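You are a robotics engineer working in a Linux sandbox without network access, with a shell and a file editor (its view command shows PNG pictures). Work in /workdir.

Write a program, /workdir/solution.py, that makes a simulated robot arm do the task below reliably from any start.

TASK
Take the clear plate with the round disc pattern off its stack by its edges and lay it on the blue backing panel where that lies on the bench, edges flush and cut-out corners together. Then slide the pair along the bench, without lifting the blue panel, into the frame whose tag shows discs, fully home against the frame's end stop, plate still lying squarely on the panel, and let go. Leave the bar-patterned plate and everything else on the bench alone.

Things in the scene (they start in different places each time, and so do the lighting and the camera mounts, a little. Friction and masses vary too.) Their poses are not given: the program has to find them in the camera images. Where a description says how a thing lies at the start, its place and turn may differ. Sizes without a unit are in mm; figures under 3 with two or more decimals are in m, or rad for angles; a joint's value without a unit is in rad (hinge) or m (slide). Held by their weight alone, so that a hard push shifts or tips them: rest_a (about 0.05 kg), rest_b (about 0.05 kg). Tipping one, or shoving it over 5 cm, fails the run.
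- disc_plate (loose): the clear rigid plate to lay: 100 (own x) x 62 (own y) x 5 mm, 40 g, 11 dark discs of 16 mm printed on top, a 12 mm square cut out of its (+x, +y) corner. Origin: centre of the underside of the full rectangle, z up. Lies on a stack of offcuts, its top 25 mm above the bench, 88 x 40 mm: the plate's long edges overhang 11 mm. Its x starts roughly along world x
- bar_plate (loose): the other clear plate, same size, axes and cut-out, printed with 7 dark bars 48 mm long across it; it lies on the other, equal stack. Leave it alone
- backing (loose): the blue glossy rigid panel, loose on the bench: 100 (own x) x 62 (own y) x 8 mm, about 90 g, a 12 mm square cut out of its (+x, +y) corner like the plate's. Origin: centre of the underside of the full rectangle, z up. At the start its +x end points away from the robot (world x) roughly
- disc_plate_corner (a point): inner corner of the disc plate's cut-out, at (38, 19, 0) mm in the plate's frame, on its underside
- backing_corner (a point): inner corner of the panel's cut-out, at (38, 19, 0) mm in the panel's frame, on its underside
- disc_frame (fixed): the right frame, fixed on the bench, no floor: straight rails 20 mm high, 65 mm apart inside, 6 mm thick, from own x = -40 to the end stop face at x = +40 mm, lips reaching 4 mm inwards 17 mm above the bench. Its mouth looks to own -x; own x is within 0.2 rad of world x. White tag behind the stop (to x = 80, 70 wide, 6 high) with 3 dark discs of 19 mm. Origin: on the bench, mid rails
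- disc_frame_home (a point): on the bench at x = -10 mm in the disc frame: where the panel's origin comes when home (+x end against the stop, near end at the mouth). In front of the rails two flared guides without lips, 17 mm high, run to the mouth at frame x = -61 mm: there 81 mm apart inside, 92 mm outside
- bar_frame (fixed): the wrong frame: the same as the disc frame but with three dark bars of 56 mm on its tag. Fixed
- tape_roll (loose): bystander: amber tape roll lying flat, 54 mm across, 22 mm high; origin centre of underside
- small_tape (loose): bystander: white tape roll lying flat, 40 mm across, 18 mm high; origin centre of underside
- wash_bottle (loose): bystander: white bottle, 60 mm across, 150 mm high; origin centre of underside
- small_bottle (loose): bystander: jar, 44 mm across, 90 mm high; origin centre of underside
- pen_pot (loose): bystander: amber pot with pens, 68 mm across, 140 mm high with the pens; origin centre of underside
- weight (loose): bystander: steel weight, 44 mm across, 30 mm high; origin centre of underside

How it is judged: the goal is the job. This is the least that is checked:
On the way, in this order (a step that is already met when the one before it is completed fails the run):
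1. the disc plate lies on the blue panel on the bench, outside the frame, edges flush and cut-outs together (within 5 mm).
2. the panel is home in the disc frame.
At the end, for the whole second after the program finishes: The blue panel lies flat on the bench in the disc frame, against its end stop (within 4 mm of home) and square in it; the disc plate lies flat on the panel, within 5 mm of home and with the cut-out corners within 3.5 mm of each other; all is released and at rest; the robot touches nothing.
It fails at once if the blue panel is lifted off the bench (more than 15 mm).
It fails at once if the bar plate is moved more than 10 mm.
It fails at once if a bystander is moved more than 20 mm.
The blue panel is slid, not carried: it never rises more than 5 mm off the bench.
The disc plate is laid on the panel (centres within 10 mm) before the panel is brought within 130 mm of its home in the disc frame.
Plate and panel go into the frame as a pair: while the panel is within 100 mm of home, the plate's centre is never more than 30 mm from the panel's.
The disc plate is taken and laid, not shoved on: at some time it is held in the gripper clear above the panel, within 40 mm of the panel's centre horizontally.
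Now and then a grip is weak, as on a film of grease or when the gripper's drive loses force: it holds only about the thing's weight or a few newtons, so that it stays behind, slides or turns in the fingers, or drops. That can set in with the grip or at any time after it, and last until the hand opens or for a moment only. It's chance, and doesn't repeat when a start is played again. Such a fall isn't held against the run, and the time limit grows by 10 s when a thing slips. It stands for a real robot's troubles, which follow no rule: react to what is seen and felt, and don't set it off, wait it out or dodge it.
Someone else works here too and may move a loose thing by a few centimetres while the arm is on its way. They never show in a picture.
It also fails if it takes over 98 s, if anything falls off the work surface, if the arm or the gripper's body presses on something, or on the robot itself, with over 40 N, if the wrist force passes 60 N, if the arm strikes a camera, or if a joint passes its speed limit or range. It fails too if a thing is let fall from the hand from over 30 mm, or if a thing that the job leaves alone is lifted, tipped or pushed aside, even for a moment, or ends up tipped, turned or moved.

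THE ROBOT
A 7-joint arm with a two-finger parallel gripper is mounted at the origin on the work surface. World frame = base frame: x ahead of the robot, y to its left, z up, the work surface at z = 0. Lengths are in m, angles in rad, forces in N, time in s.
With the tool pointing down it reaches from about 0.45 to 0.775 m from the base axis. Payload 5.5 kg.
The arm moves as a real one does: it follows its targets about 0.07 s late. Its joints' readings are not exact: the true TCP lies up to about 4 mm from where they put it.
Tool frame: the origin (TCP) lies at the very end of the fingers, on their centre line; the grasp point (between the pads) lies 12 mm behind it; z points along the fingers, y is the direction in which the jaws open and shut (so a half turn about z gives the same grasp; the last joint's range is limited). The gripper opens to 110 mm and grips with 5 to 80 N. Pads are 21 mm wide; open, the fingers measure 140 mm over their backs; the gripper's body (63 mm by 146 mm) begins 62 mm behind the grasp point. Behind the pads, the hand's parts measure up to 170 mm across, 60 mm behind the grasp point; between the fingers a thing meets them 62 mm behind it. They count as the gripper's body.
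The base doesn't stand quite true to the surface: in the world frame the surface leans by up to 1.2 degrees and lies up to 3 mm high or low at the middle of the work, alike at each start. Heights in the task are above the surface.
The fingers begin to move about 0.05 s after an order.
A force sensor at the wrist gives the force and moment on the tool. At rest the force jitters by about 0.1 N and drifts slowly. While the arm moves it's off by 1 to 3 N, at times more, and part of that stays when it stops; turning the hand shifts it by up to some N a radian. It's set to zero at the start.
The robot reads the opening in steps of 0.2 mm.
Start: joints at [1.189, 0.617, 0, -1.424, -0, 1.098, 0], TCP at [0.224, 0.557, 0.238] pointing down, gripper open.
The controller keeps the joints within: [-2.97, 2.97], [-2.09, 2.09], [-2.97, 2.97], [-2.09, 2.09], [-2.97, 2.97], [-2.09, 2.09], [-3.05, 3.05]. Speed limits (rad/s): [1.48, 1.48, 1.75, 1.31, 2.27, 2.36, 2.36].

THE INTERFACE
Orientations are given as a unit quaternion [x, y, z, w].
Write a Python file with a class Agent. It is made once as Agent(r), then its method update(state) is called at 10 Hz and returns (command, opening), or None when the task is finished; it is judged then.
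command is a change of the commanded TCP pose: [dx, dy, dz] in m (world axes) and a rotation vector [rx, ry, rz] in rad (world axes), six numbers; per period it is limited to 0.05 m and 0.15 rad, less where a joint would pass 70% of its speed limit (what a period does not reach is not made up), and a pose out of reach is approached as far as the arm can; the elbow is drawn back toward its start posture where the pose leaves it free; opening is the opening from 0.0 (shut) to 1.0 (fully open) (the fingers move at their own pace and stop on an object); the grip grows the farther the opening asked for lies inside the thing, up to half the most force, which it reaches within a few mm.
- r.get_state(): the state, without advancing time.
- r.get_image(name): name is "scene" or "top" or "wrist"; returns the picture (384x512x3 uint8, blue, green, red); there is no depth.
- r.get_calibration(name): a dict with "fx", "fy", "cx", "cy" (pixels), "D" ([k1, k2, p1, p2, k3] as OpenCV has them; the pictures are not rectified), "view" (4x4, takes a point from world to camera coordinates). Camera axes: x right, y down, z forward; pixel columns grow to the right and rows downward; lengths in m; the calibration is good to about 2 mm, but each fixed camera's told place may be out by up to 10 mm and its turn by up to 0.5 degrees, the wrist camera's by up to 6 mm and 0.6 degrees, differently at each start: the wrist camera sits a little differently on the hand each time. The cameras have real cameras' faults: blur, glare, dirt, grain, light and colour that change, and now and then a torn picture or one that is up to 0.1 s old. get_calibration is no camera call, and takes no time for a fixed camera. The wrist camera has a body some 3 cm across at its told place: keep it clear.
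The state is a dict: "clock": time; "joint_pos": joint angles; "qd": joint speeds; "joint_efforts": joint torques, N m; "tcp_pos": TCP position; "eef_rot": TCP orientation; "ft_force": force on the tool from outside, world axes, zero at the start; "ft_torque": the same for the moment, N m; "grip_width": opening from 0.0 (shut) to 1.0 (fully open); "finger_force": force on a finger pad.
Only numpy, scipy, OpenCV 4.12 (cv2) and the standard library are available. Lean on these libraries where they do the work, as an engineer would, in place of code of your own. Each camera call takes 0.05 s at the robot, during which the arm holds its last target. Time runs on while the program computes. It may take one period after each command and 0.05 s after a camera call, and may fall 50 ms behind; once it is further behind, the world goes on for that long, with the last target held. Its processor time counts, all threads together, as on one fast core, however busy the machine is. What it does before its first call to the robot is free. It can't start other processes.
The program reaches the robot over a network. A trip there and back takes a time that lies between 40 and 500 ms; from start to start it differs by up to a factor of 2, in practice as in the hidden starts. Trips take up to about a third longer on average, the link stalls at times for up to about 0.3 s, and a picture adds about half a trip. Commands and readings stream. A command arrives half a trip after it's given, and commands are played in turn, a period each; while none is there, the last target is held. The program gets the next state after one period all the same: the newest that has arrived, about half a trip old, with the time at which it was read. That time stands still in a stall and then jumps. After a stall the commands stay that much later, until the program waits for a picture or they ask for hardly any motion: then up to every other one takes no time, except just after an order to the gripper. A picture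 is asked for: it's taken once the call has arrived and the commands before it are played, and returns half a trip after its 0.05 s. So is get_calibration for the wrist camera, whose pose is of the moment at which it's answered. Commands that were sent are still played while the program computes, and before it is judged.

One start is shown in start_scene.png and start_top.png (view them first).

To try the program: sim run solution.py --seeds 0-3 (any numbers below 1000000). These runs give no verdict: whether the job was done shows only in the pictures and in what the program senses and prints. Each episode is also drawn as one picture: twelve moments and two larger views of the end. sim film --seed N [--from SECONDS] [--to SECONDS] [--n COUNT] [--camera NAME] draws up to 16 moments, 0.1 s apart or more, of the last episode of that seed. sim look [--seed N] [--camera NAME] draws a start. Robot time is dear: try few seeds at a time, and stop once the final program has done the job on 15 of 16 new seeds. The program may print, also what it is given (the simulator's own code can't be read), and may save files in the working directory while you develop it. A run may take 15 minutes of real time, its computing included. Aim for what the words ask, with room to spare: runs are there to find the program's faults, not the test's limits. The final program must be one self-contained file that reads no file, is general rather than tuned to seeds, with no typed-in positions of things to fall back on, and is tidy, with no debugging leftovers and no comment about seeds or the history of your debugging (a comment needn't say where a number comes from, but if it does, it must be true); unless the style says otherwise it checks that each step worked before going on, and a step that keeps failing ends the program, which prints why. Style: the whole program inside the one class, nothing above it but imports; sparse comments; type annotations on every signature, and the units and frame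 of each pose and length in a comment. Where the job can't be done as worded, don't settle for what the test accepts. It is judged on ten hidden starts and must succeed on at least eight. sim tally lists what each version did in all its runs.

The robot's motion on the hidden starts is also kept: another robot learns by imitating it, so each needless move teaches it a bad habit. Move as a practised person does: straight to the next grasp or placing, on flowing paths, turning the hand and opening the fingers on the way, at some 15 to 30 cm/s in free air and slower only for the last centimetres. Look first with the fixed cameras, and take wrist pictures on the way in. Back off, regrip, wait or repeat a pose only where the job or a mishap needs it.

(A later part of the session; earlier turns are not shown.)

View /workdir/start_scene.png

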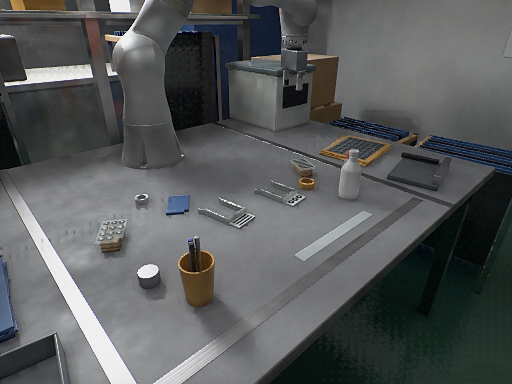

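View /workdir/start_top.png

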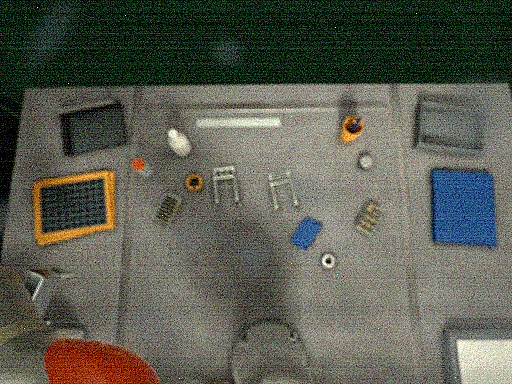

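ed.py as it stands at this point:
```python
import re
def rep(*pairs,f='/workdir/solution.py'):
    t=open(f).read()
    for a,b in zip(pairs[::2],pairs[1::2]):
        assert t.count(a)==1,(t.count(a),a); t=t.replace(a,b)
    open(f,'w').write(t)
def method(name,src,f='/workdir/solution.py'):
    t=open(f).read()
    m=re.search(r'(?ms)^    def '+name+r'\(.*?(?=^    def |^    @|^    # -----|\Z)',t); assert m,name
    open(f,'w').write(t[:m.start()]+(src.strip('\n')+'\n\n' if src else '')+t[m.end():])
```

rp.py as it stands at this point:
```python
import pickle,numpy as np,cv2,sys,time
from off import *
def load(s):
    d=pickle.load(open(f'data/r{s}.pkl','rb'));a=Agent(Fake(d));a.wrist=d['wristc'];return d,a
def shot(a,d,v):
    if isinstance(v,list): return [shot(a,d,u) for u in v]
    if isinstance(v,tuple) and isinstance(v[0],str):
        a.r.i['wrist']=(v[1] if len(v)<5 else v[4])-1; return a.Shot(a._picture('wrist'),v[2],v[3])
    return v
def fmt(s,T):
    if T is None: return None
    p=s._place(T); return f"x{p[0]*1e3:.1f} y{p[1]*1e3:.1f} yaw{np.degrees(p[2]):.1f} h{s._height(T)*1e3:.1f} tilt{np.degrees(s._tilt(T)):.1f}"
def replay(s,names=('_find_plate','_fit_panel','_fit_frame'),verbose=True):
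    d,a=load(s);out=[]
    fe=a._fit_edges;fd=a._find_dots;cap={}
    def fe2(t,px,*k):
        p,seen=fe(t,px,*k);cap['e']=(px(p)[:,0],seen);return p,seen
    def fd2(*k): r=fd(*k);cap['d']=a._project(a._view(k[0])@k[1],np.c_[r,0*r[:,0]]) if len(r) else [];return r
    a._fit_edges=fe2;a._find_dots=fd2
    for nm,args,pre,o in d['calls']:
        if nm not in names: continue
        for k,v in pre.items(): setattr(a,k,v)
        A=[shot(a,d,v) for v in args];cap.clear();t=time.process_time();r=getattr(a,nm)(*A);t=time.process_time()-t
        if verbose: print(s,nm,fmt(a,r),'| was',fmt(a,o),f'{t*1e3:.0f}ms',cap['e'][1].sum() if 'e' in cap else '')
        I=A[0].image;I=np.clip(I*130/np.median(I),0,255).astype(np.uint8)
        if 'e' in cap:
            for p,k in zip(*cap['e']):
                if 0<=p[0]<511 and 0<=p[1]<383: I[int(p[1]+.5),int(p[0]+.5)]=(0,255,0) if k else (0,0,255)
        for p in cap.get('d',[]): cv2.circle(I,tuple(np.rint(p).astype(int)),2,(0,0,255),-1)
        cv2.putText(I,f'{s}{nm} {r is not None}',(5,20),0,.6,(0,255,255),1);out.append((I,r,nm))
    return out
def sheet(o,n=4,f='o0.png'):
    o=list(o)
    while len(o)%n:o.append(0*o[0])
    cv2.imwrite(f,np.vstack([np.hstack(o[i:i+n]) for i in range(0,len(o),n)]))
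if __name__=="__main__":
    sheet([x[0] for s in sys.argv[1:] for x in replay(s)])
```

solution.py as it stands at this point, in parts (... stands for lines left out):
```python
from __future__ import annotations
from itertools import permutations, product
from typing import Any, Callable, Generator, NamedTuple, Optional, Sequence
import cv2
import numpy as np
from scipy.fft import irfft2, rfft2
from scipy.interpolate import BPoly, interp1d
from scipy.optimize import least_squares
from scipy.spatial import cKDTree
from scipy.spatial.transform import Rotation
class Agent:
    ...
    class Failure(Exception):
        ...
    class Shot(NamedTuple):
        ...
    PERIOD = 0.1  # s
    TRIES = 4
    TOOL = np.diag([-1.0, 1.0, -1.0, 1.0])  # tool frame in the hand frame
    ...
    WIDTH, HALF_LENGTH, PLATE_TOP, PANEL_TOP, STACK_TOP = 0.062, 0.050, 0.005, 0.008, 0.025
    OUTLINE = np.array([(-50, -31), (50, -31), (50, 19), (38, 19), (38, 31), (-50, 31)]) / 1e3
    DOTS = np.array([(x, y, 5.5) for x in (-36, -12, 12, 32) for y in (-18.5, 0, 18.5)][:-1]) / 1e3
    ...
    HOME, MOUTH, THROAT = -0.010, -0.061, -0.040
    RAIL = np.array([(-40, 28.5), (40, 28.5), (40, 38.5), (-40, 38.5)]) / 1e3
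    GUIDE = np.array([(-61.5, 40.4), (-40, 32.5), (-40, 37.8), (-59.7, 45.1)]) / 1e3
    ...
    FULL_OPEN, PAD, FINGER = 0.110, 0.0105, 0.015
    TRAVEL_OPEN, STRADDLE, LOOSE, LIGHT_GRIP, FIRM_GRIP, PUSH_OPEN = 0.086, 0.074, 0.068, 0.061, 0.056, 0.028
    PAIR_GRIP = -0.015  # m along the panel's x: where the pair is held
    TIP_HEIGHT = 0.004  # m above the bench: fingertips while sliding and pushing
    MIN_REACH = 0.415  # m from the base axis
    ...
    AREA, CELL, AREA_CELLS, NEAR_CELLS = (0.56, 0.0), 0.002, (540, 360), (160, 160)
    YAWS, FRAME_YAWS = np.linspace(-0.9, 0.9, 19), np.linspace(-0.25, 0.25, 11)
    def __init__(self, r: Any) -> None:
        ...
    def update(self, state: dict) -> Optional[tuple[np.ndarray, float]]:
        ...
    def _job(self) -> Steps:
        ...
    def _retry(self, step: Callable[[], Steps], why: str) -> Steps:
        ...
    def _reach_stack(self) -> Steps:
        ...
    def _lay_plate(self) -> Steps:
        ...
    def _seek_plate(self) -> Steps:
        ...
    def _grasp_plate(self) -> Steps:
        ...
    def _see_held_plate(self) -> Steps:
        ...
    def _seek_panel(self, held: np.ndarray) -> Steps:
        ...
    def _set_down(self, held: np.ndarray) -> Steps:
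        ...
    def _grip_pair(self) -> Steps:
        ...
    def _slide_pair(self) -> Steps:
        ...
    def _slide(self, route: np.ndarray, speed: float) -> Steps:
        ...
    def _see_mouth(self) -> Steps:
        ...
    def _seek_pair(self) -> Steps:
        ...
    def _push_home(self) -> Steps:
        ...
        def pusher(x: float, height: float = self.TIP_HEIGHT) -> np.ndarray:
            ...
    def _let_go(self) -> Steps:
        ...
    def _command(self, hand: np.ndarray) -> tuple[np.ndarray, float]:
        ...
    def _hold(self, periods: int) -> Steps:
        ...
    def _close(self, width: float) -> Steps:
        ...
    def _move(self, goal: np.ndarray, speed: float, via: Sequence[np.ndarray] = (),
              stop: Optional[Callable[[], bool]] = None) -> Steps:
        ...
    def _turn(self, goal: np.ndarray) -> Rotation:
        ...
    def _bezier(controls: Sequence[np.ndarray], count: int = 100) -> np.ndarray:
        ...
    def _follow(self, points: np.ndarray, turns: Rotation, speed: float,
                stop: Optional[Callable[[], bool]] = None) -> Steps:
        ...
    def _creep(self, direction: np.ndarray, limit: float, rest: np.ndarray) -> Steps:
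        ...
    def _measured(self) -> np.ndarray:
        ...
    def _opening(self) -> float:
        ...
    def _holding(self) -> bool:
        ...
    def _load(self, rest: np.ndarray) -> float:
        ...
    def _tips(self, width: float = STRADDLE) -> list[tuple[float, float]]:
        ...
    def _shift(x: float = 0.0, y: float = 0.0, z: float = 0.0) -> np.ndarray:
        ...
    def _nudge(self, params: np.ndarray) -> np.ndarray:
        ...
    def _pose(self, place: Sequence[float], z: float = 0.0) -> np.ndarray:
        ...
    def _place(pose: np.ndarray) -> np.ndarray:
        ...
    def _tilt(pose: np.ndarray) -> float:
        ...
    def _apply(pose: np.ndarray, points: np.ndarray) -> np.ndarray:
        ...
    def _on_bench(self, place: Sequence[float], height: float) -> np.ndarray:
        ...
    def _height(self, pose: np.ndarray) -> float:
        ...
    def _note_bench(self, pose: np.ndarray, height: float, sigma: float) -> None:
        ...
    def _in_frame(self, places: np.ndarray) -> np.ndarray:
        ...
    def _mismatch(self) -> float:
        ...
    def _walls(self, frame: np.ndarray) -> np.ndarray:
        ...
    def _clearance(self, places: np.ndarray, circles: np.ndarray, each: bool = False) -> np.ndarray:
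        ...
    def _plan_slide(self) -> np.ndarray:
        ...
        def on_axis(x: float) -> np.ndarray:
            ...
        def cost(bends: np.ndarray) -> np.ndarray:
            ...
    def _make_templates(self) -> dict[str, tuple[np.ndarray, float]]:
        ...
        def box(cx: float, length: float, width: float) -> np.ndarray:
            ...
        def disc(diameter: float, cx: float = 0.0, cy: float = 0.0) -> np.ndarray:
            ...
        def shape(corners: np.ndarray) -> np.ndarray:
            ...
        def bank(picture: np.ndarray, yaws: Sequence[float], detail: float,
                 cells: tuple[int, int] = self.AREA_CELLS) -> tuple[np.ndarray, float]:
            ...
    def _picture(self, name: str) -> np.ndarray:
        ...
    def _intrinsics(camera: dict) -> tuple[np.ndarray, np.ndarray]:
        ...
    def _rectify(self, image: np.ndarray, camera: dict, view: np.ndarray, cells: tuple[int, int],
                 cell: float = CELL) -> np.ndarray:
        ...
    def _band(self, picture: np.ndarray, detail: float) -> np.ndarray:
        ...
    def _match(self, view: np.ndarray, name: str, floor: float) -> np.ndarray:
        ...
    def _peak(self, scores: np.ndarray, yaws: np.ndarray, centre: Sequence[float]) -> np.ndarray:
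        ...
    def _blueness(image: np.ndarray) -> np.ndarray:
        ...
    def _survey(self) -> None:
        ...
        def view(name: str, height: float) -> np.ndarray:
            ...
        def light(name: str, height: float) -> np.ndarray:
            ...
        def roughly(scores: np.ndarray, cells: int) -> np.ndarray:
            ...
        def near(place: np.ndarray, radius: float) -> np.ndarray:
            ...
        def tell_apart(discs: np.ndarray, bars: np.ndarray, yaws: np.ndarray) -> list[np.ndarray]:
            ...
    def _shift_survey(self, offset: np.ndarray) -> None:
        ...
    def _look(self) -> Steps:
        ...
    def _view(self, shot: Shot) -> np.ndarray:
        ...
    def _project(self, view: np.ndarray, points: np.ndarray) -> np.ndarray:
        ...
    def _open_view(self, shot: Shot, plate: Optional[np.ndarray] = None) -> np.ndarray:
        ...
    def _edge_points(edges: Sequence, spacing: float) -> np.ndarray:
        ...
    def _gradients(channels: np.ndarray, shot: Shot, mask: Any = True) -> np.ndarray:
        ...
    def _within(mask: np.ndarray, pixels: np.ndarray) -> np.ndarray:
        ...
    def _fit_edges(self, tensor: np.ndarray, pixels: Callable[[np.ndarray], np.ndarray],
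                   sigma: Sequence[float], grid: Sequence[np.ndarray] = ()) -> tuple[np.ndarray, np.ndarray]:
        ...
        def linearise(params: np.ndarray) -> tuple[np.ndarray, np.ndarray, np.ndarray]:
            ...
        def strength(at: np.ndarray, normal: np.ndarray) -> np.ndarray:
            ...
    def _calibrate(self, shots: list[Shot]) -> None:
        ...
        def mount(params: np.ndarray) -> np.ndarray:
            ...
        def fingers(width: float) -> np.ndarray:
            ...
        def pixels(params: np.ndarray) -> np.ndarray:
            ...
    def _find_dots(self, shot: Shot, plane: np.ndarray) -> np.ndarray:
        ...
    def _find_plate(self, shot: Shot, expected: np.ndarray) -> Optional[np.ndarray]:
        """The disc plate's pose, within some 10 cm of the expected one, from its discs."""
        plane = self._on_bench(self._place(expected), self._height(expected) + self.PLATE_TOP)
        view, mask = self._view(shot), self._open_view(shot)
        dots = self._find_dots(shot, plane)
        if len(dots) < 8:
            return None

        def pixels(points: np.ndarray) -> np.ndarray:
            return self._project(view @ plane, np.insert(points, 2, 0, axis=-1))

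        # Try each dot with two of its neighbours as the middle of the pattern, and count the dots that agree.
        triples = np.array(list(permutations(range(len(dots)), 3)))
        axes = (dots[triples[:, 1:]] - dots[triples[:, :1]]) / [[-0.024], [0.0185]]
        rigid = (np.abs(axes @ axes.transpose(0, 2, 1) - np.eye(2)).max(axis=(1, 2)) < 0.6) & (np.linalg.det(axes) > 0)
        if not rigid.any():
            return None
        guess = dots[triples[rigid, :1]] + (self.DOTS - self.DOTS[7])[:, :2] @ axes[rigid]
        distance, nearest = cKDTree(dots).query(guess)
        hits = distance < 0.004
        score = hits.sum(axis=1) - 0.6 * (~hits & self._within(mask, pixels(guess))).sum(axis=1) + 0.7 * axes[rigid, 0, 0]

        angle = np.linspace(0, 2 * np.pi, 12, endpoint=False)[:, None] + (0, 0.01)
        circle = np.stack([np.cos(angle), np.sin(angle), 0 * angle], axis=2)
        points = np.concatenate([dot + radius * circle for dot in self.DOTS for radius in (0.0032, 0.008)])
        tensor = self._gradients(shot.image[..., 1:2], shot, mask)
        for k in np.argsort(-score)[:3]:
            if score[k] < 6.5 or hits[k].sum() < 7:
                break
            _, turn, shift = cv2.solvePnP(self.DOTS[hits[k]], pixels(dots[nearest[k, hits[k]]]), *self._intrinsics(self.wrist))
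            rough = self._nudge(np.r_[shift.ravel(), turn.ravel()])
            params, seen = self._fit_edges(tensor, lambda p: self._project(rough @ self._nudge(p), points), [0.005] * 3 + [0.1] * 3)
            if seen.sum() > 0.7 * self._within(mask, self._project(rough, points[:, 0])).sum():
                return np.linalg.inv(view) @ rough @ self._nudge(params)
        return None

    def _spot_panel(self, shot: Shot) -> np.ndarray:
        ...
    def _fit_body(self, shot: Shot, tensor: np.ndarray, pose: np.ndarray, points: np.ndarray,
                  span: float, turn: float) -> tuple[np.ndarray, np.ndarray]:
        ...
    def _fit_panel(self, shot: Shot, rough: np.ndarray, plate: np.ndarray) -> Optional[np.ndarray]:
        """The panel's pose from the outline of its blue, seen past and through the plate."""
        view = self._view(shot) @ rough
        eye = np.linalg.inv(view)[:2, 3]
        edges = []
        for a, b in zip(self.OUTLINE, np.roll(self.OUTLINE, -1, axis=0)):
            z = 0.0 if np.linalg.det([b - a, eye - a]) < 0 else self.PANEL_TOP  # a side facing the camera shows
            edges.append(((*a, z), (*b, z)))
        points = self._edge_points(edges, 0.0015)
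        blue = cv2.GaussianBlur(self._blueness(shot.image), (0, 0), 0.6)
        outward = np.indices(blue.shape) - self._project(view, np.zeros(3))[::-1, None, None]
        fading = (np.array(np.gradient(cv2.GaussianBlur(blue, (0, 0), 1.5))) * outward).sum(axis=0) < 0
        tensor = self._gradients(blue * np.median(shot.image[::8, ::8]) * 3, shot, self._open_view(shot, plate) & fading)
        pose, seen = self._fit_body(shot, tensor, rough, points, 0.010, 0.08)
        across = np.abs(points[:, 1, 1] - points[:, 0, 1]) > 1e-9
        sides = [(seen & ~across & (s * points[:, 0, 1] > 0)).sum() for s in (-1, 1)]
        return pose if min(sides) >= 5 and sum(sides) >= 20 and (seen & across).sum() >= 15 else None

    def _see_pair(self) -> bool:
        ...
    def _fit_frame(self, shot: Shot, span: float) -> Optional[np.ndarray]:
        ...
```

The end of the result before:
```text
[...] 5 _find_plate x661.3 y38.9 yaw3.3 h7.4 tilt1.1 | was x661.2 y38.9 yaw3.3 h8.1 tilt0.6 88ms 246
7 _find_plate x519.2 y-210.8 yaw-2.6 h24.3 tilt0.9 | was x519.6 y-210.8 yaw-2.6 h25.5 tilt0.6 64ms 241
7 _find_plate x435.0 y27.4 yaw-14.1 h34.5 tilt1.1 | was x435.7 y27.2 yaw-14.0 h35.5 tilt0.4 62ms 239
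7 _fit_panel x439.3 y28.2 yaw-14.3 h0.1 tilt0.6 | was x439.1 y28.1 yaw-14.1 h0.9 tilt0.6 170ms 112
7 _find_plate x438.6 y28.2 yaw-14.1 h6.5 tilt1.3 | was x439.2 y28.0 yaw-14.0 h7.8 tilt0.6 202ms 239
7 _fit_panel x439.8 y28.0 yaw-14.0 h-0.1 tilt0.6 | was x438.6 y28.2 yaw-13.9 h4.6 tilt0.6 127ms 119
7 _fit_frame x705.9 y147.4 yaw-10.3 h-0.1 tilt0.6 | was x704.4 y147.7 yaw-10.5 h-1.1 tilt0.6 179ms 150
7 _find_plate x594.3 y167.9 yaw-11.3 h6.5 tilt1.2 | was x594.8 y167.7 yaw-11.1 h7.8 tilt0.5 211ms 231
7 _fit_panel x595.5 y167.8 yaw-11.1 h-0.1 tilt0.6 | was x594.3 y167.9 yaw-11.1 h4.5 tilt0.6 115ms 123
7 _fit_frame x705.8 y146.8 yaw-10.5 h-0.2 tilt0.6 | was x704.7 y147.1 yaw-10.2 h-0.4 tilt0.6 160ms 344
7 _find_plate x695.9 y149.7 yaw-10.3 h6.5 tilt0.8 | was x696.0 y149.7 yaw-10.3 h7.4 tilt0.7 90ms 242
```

```bash
cd /workdir; python3 - <<'E'
from ed import *
rep("""        points = np.concatenate([dot + radius * circle for dot in self.DOTS for radius in (0.0032, 0.008)])
""","""
        def rims(params: np.ndarray) -> np.ndarray:
            # The last two parameters let the circles swell or shrink, as they do with blur and glare.
            shapes = np.r_[(0.0032 + params[6]) * circle, (0.008 + params[7]) * circle - (0, 0, self.DZ)]
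            return self._project(rough @ self._nudge(params[:6]), (self.DOTS[:, None, None] + shapes).reshape(-1, 2, 3))

""","""lambda p: self._project(rough @ self._nudge(p), points), [0.005] * 3 + [0.1] * 3)""","rims, [0.005] * 3 + [0.1] * 3 + [0.0005] * 2)",
"self._within(mask, self._project(rough, points[:, 0]))","self._within(mask, rims(params)[:, 0])",
"rough @ self._nudge(params)\n","rough @ self._nudge(params[:6])\n","    TRIES = 4\n","    TRIES = 4\n    DZ = 0.0003\n")
E
cat > t1.py <<'E'
from rp import *
import solution
for dz in (0,.0003,.0006):
    Agent.DZ=dz;E=[]
    for s in (0,1,4,5,7):
        d,a=load(s)
        for nm,args,pre,o in d['calls']:
            if nm=='_find_plate' and o is not None:
                for k,v in pre.items(): setattr(a,k,v)
                r=a._find_plate(*[shot(a,d,v) for v in args]);D=np.linalg.inv(a._on_bench(a._place(o),a._height(o)))@r;E.append(np.r_[D[:3,3]*1e3,np.degrees(D[:2,2])])
    print(dz,np.median(E,0),np.percentile(np.abs(E-np.median(E,0)),80,axis=0))
E
python3 t1.py
python3 - <<'E'
from ed import *
rep("blue = cv2.GaussianBlur(self._blueness(shot.image), (0, 0), 0.6)","blue = shot.image[..., 0] - shot.image[..., 2]",
"self._gradients(blue * np.median(shot.image[::8, ::8]) * 3, shot,","self._gradients(2 * blue, shot,")
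E
python3 rp.py 0 1 4 5 7 | grep -v frame | grep -B1 panel | cut -c1-110
```

```text
0 [ 0.046 -0.006 -0.09   0.195  0.146] [0.07  0.096 0.147 0.211 0.237]
0.0003 [ 0.044 -0.006  0.042  0.186  0.138] [0.067 0.089 0.148 0.181 0.218]
0.0006 [ 0.05  -0.004  0.157  0.193  0.115] [0.067 0.083 0.154 0.202 0.264]
0 _find_plate x472.5 y-70.8 yaw-16.5 h35.3 tilt1.0 | was x472.2 y-70.9 yaw-16.5 h35.1 tilt0.8 105ms 255
0 _fit_panel x467.5 y-73.3 yaw-16.8 h-0.1 tilt0.6 | was x467.0 y-73.4 yaw-16.6 h-0.5 tilt0.6 314ms 119
0 _find_plate x467.4 y-73.6 yaw-16.6 h8.1 tilt0.7 | was x467.4 y-73.7 yaw-16.5 h8.1 tilt0.6 73ms 262
0 _fit_panel x468.5 y-73.9 yaw-16.7 h0.3 tilt0.6 | was x466.6 y-72.6 yaw-16.7 h2.3 tilt0.6 104ms 122
0 _find_plate x490.1 y26.2 yaw2.2 h8.0 tilt0.7 | was x490.1 y26.2 yaw2.2 h8.0 tilt0.5 262ms 261
0 _fit_panel x491.4 y26.3 yaw2.1 h0.2 tilt0.6 | was x489.6 y26.3 yaw2.2 h4.9 tilt0.6 108ms 118
--
1 _find_plate x526.4 y-40.7 yaw12.9 h35.5 tilt0.4 | was x526.4 y-40.6 yaw12.8 h35.4 tilt0.6 73ms 250
1 _fit_panel x536.9 y-55.4 yaw13.5 h-0.0 tilt0.6 | was x536.0 y-55.7 yaw13.4 h-0.4 tilt0.6 240ms 124
1 _find_plate x536.1 y-55.6 yaw13.6 h8.0 tilt0.4 | was x536.1 y-55.5 yaw13.5 h8.0 tilt0.5 86ms 253
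1 _fit_panel x537.0 y-55.3 yaw13.3 h0.1 tilt0.5 | was x536.6 y-56.2 yaw13.5 h2.4 tilt0.5 217ms 131
1 _find_plate x592.7 y-39.0 yaw10.8 h8.0 tilt0.4 | was x592.7 y-38.9 yaw10.8 h8.0 tilt0.5 226ms 252
1 _fit_panel x593.3 y-38.8 yaw10.6 h0.0 tilt0.5 | was x593.2 y-39.6 yaw10.8 h2.1 tilt0.5 184ms 133
--
4 _find_plate x528.2 y-67.9 yaw22.4 h35.6 tilt0.7 | was x528.1 y-67.9 yaw22.4 h35.5 tilt0.5 70ms 207
4 _fit_panel x538.5 y-69.6 yaw21.7 h-0.0 tilt0.6 | was x539.2 y-71.1 yaw23.0 h-0.3 tilt0.6 250ms 74
4 _find_plate x539.4 y-71.0 yaw23.1 h7.9 tilt0.3 | was x539.4 y-70.9 yaw23.1 h7.9 tilt0.3 99ms 264
4 _fit_panel x539.7 y-70.8 yaw23.0 h-0.0 tilt0.6 | was x538.1 y-70.5 yaw23.0 h1.7 tilt0.6 174ms 125
4 _find_plate x556.7 y-174.3 yaw0.1 h8.0 tilt0.4 | was x556.6 y-174.3 yaw0.1 h8.0 tilt0.4 248ms 261
4 _fit_panel x556.6 y-174.2 yaw0.1 h-0.1 tilt0.6 | was None 149ms 116
4 _find_plate x556.7 y-174.3 yaw0.1 h7.9 tilt0.4 | was x556.6 y-174.3 yaw0.1 h7.9 tilt0.4 193ms 261
4 _fit_panel x556.7 y-174.2 yaw0.1 h-0.1 tilt0.6 | was None 163ms 119
4 _find_plate x556.7 y-174.3 yaw0.1 h7.9 tilt0.4 | was x556.6 y-174.3 yaw0.1 h7.9 tilt0.4 179ms 261
4 _fit_panel x556.7 y-174.2 yaw0.1 h-0.1 tilt0.6 | was None 129ms 118
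4 _find_plate x556.7 y-174.4 yaw0.0 h8.1 tilt0.4 | was x556.7 y-174.4 yaw0.1 h8.2 tilt0.4 185ms 263
4 _fit_panel x554.9 y-174.3 yaw0.1 h-0.3 tilt0.6 | was x556.0 y-174.3 yaw0.0 h4.3 tilt0.6 149ms 170
4 _find_plate x559.6 y-174.4 yaw-0.0 h8.0 tilt0.4 | was x559.5 y-174.4 yaw-0.0 h8.0 tilt0.5 240ms 260
4 _fit_panel x559.9 y-174.3 yaw0.1 h-0.0 tilt0.6 | was x558.6 y-173.5 yaw-0.0 h1.8 tilt0.6 154ms 126
--
5 _find_plate x552.2 y-65.5 yaw5.6 h35.3 tilt0.3 | was x552.1 y-65.5 yaw5.5 h35.2 tilt0.5 77ms 200
5 _fit_panel x556.6 y-67.0 yaw5.8 h-0.1 tilt0.6 | was x556.4 y-67.0 yaw5.7 h-0.6 tilt0.6 221ms 127
5 _find_plate x556.6 y-67.0 yaw5.9 h8.0 tilt0.4 | was x556.6 y-66.9 yaw5.8 h8.0 tilt0.6 127ms 256
5 _fit_panel x557.8 y-66.9 yaw5.7 h0.2 tilt0.5 | was x556.1 y-67.7 yaw5.9 h2.2 tilt0.5 100ms 102
5 _find_plate x557.3 y30.2 yaw3.7 h8.0 tilt0.5 | was x533.1 y28.7 yaw-176.4 h7.8 tilt0.9 226ms 254
5 _fit_panel None | was None 240ms 66
5 _find_plate x557.3 y30.2 yaw3.7 h8.0 tilt0.5 | was x557.2 y30.3 yaw3.7 h8.0 tilt0.8 217ms 254
5 _fit_panel x558.5 y30.3 yaw3.5 h0.2 tilt0.5 | was x556.7 y29.5 yaw3.6 h2.2 tilt0.5 173ms 107
--
7 _find_plate x435.7 y27.2 yaw-14.0 h35.6 tilt0.5 | was x435.7 y27.2 yaw-14.0 h35.5 tilt0.4 68ms 245
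7 _fit_panel x439.1 y28.2 yaw-14.3 h0.0 tilt0.6 | was x439.1 y28.1 yaw-14.1 h0.9 tilt0.6 221ms 111
7 _find_plate x439.3 y28.0 yaw-14.0 h7.8 tilt0.6 | was x439.2 y28.0 yaw-14.0 h7.8 tilt0.6 143ms 264
7 _fit_panel x436.4 y28.9 yaw-14.0 h-0.2 tilt0.6 | was x438.6 y28.2 yaw-13.9 h4.6 tilt0.6 114ms 158
7 _find_plate x594.9 y167.8 yaw-11.2 h7.8 tilt0.6 | was x594.8 y167.7 yaw-11.1 h7.8 tilt0.5 240ms 264
7 _fit_panel x592.1 y168.5 yaw-11.2 h-0.2 tilt0.6 | was x594.3 y167.9 yaw-11.1 h4.5 tilt0.6 139ms 158
```

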